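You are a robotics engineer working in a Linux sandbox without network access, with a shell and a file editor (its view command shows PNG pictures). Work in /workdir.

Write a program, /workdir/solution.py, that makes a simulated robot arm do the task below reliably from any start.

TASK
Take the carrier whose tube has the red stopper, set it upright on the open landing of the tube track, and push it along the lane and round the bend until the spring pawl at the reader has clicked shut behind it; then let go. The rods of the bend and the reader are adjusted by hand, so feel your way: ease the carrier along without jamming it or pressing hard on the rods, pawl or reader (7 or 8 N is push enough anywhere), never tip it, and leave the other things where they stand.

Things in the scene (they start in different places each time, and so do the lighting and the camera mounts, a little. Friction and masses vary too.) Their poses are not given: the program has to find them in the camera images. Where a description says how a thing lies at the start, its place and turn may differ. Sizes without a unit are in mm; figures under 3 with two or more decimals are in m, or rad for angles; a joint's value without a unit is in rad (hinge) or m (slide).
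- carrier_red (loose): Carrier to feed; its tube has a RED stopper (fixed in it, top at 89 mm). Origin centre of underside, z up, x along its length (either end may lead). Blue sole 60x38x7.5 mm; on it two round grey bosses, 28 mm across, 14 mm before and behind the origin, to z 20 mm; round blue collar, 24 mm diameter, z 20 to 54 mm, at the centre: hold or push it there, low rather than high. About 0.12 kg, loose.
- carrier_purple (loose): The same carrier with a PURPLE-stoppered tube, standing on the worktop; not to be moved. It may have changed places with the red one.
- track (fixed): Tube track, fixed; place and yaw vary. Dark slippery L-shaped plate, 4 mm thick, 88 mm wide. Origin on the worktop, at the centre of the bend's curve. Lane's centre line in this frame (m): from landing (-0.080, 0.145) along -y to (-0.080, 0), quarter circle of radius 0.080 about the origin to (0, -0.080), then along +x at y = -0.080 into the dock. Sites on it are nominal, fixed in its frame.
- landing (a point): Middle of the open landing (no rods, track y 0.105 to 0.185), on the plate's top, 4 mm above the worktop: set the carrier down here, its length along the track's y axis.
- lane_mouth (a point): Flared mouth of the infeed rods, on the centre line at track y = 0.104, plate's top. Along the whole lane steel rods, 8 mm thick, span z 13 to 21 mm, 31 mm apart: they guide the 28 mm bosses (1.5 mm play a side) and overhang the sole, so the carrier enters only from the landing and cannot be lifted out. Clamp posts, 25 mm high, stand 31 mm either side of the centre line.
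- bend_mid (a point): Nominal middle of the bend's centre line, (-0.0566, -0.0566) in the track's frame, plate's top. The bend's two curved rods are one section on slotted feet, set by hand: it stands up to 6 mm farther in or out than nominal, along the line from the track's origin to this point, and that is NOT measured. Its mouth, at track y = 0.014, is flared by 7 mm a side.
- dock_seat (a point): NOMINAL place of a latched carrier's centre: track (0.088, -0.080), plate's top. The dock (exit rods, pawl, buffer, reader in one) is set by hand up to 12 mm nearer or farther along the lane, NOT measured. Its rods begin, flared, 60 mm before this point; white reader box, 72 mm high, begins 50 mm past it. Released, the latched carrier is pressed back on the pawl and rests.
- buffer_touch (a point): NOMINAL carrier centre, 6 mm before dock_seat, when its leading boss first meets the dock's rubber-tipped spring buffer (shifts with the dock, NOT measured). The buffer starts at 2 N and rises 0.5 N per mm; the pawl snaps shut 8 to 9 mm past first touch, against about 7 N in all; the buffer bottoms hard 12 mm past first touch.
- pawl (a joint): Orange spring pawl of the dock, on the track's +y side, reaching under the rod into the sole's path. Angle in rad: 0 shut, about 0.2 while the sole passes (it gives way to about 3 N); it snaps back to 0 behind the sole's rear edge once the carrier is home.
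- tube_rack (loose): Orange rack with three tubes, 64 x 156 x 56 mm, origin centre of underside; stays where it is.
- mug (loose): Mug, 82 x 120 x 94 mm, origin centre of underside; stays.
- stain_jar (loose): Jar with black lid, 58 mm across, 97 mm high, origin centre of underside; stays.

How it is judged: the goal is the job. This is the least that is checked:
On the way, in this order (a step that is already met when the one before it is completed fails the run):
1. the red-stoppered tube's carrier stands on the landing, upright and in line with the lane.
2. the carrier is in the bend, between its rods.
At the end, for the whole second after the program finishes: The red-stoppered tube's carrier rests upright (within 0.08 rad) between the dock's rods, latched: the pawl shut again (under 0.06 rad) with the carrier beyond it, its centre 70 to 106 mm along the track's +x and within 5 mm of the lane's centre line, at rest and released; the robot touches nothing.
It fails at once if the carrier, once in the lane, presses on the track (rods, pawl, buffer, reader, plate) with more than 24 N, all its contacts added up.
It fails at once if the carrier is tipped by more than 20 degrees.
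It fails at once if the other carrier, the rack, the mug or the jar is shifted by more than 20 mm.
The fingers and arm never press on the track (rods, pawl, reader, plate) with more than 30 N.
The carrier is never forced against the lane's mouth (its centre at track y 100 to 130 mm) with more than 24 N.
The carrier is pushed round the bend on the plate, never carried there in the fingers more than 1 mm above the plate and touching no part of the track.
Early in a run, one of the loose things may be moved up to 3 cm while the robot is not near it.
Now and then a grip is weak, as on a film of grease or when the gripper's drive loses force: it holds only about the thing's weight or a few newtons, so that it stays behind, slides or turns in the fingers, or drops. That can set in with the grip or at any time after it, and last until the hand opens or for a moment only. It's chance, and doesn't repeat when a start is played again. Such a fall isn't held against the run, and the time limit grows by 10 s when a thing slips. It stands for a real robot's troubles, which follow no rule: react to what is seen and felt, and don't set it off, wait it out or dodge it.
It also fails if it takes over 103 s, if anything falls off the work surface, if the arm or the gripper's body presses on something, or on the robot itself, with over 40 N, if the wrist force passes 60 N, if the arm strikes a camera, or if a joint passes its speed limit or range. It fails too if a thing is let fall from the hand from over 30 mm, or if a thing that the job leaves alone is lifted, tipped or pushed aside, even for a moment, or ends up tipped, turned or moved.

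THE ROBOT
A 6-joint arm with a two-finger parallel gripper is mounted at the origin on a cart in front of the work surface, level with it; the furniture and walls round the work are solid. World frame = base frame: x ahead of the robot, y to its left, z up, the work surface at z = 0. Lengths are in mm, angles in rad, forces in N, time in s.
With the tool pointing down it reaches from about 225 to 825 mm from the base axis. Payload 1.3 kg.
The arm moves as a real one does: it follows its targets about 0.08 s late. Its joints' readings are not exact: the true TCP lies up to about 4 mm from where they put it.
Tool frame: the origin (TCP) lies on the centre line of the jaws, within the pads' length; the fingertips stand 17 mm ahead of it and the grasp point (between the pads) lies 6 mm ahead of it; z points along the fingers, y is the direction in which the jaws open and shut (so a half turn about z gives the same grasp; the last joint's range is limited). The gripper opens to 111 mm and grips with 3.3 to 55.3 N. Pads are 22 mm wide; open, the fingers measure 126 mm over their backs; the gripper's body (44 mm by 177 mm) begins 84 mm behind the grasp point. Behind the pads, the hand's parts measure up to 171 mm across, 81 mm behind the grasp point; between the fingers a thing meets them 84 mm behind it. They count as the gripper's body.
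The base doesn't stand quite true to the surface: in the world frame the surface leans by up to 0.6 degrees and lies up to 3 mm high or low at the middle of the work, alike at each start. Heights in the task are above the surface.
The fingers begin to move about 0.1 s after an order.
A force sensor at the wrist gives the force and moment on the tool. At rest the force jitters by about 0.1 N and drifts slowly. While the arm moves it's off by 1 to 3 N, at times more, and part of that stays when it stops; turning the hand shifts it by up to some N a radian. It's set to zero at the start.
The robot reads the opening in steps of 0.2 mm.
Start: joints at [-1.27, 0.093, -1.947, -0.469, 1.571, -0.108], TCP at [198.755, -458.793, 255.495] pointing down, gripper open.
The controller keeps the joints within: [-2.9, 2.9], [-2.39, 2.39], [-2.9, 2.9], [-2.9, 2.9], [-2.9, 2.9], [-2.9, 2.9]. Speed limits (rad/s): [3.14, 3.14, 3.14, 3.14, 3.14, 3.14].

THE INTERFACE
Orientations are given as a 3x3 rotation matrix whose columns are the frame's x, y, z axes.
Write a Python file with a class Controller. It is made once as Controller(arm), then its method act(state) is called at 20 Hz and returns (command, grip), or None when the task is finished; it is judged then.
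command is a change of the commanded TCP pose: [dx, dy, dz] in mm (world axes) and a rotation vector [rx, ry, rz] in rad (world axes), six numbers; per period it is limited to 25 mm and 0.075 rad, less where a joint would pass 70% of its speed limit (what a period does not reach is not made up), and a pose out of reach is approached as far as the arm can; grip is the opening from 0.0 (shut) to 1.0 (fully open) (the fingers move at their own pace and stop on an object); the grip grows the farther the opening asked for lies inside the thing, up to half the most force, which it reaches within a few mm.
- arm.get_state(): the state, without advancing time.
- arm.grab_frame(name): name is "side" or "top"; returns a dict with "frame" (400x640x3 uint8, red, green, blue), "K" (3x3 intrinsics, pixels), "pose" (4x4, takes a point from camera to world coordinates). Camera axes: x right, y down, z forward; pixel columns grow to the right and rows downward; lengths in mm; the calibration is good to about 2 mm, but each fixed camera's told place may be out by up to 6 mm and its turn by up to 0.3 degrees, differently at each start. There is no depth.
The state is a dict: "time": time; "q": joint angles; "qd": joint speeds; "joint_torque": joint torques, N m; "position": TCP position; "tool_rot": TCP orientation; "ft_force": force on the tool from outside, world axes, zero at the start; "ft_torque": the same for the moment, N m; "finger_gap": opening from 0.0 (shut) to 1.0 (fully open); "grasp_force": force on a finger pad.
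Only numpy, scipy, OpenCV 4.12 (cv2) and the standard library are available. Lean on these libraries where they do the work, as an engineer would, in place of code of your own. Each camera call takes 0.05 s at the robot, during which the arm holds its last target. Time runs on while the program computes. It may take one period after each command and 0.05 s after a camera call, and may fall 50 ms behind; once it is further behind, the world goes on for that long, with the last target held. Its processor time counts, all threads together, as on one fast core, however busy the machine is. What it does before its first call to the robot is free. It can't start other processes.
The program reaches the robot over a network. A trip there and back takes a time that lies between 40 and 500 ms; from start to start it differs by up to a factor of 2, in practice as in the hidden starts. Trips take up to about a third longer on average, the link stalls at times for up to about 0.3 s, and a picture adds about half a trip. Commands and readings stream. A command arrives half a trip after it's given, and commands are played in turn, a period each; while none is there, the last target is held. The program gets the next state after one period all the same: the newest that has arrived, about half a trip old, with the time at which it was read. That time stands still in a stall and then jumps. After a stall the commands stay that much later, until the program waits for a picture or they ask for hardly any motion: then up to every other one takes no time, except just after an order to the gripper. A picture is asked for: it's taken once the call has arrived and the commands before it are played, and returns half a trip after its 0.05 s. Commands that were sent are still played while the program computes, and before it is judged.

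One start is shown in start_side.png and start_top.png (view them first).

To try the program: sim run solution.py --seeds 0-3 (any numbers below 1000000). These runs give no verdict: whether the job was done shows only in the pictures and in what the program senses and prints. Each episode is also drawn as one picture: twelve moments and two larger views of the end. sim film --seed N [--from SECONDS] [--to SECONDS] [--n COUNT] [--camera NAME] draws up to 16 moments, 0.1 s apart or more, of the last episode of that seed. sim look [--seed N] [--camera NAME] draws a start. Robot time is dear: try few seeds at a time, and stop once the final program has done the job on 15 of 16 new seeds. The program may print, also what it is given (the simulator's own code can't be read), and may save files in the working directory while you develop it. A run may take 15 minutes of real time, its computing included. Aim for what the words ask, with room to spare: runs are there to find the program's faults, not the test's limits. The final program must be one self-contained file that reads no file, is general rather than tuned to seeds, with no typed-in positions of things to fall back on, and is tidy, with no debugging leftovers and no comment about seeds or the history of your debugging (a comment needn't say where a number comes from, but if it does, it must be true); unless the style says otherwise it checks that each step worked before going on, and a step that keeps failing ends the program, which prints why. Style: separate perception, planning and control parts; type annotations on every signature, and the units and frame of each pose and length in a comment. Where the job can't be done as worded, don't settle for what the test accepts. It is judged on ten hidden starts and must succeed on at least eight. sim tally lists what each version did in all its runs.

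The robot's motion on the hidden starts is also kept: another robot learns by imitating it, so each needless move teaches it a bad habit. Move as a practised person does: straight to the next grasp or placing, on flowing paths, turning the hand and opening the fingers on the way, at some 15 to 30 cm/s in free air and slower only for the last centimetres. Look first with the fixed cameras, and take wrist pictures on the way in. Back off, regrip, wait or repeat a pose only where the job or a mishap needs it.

View /workdir/start_side.png

View /workdir/start_top.png

```bash
cd /workdir; ls -la; sim --help; sim run --help; sim look --help; sim film --help; python3 -c "import numpy, scipy, cv2; print(numpy.__version__, scipy.__version__, cv2.__version__)"; nproc
```

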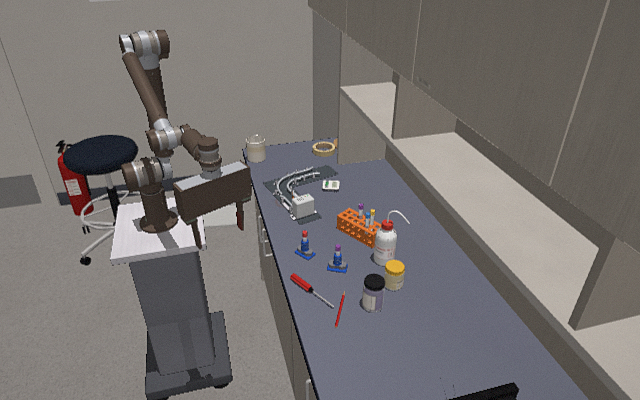

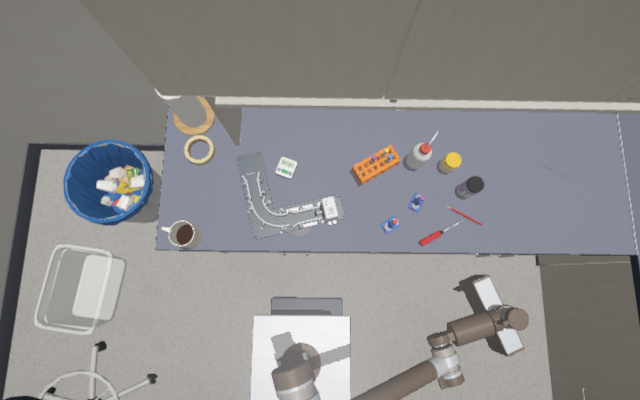

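```text
total 692
drwxr-xr-x  3 agent agent   4096 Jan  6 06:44 .
drwxr-xr-x 23 root  root    4096 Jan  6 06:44 ..
drwxr-xr-x  2 agent agent   4096 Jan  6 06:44 pics
-rw-r--r--  1 agent agent 433959 Jan  1  1970 start_side.png
-rw-r--r--  1 agent agent 261212 Jan  1  1970 start_top.png
usage: sim [-h] {run,look,film,tally} ...

positional arguments:
  {run,look,film,tally}

options:
  -h, --help            show this help message and exit
usage: sim run [-h] [--seeds SEEDS] [--film] program

positional arguments:
  program

options:
  -h, --help     show this help message and exit
  --seeds SEEDS
  --film
usage: sim look [-h] [--seed SEED] [--camera CAMERA]

options:
  -h, --help       show this help message and exit
  --seed SEED
  --camera CAMERA
usage: sim film [-h] [--seed SEED] [--from START] [--to STOP] [--n N]
                [--camera CAMERA]

options:
  -h, --help       show this help message and exit
  --seed SEED
  --from START
  --to STOP
  --n N
  --camera CAMERA
2.3.5 1.16.1 4.12.0
4
```

```bash
cd /workdir; ls pics; sim tally; for s in 0 1 2; do sim look --seed $s; done; ls -la pics; python3 -c "
import cv2
a=cv2.imread('start_top.png'); print(a.shape)
b=cv2.imread('start_side.png')
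c=cv2.resize(a[130:260,220:440],None,fx=6,fy=6,interpolation=cv2.INTER_CUBIC)
d=cv2.resize(b[150:280,220:440],None,fx=6,fy=6,interpolation=cv2.INTER_CUBIC)
import numpy as np
cv2.imwrite('/tmp/z.png',np.vstack([c,d]))"
```

View /tmp/z.png

```text
no runs yet
picture: /workdir/pics/look_1.png
picture: /workdir/pics/look_2.png
picture: /workdir/pics/look_3.png
total 1284
drwxr-xr-x 2 agent agent   4096 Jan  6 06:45 .
drwxr-xr-x 3 agent agent   4096 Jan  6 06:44 ..
-rw-r--r-- 1 agent agent 433151 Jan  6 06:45 look_1.png
-rw-r--r-- 1 agent agent 434093 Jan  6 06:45 look_2.png
-rw-r--r-- 1 agent agent 435760 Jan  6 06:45 look_3.png
(400, 640, 3)
```

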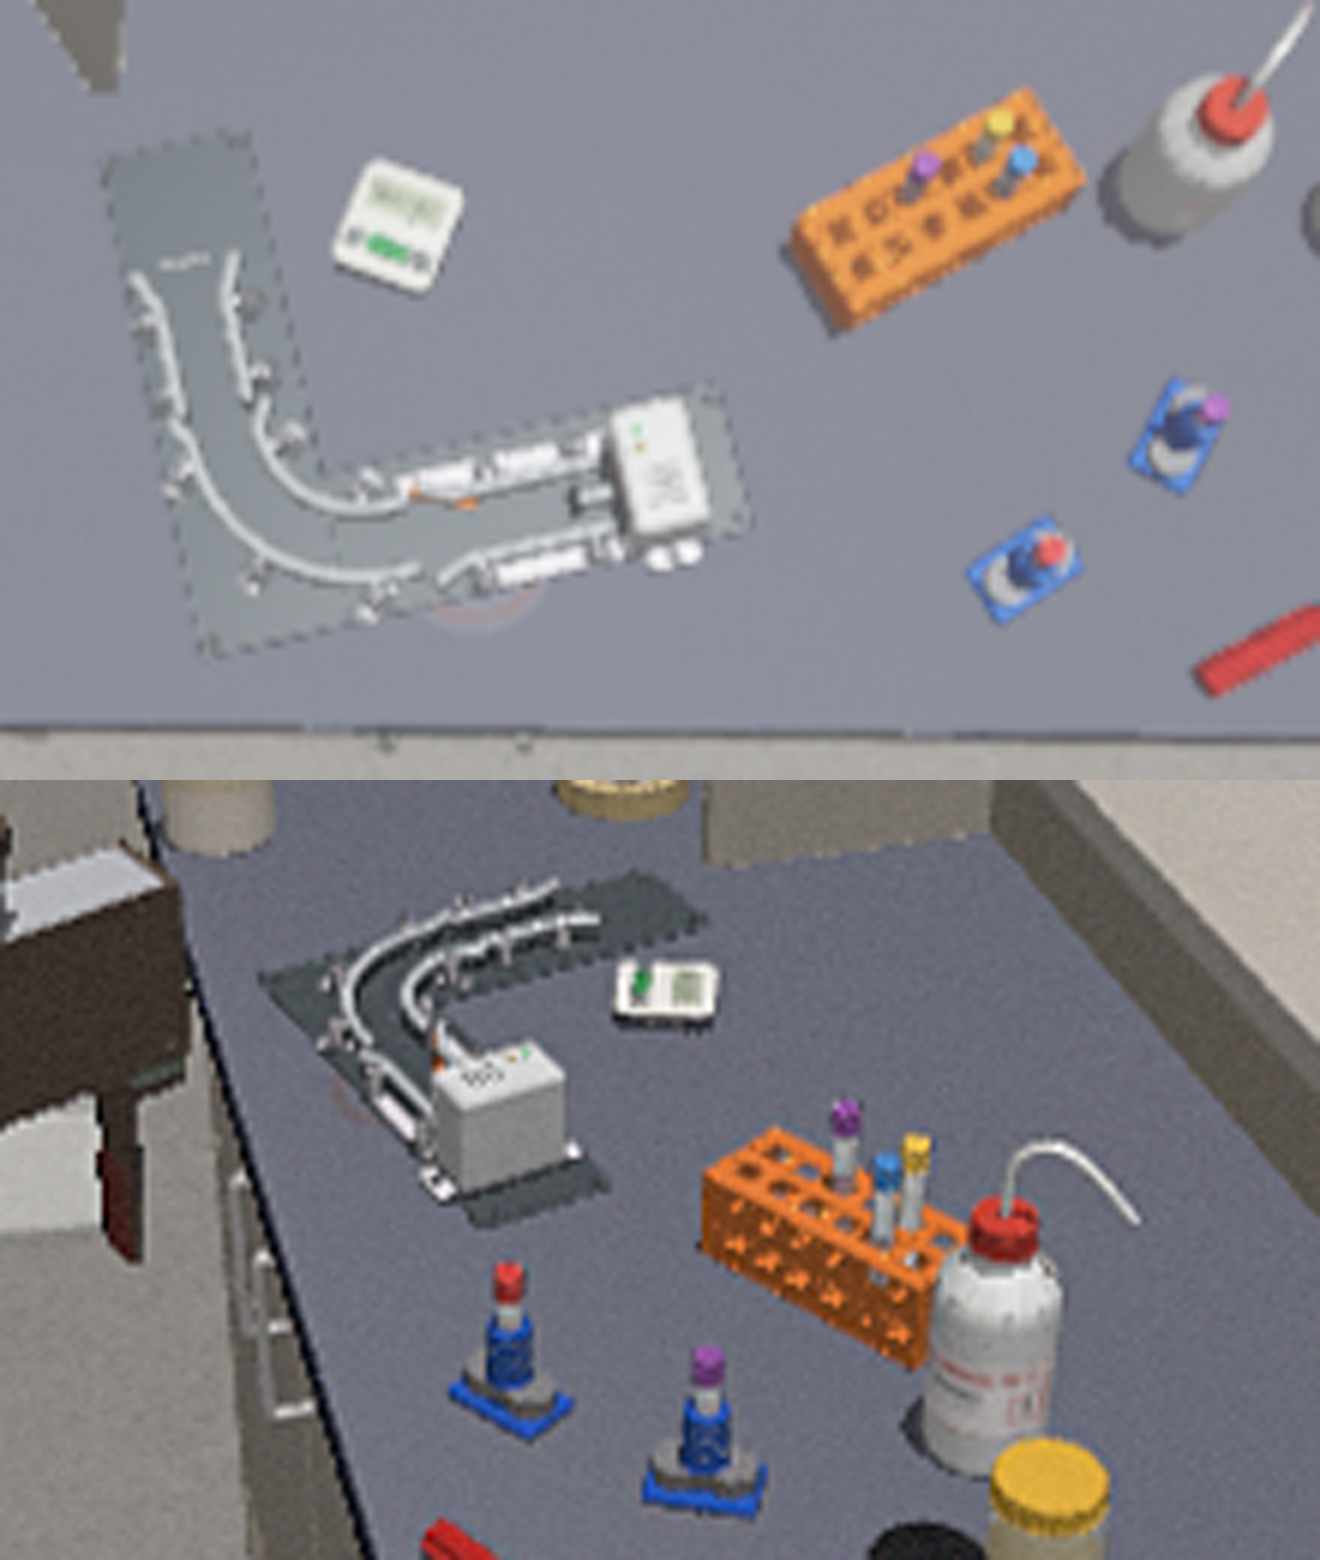

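```bash
mkdir -p /workdir/dev/data; cd /workdir; cat > dev/probe0.py <<'E'
import pickle, time, glob, os
import numpy as np
class Controller:
    def __init__(self, arm):
        self.arm=arm
    def act(self, state):
        d={'state':state}
        for n in ('top','side'):
            d[n]=self.arm.grab_frame(n)
            print(n, self.arm.get_state()['time'], np.round(d[n]['pose'][:3,3],1))
        k=len(glob.glob('/workdir/dev/data/s*.pkl'))
        p='/workdir/dev/data/s%03d_%d.pkl'%(k,os.getpid())
        pickle.dump(d,open(p,'wb')); print(p)
        return None
E
sim run dev/probe0.py --seeds 0-1; ls dev/data pics
```

```text
seed 0: ran (1.82 s)
  peaks (forces smoothed over 0.04 s; joint_speed as a share of its limit): {'wrist_N': 0.58, 'joint_speed': 0.01}
  printed:
    top 0.1917 [ 309.   -38.6 1328.6]
    side 0.45 [  166.4 -1404.8   915.4]
    /workdir/dev/data/s001_931.pkl
seed 1: ran (1.78 s)
  peaks (forces smoothed over 0.04 s; joint_speed as a share of its limit): {'wrist_N': 0.58, 'joint_speed': 0.01}
  printed:
    top 0.175 [ 308.8  -49.3 1324. ]
    side 0.425 [  183.9 -1400.    938.7]
    /workdir/dev/data/s000_933.pkl
2 run
dev/data:
s000_933.pkl
s001_931.pkl

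pics:
look_1.png
look_2.png
look_3.png
```

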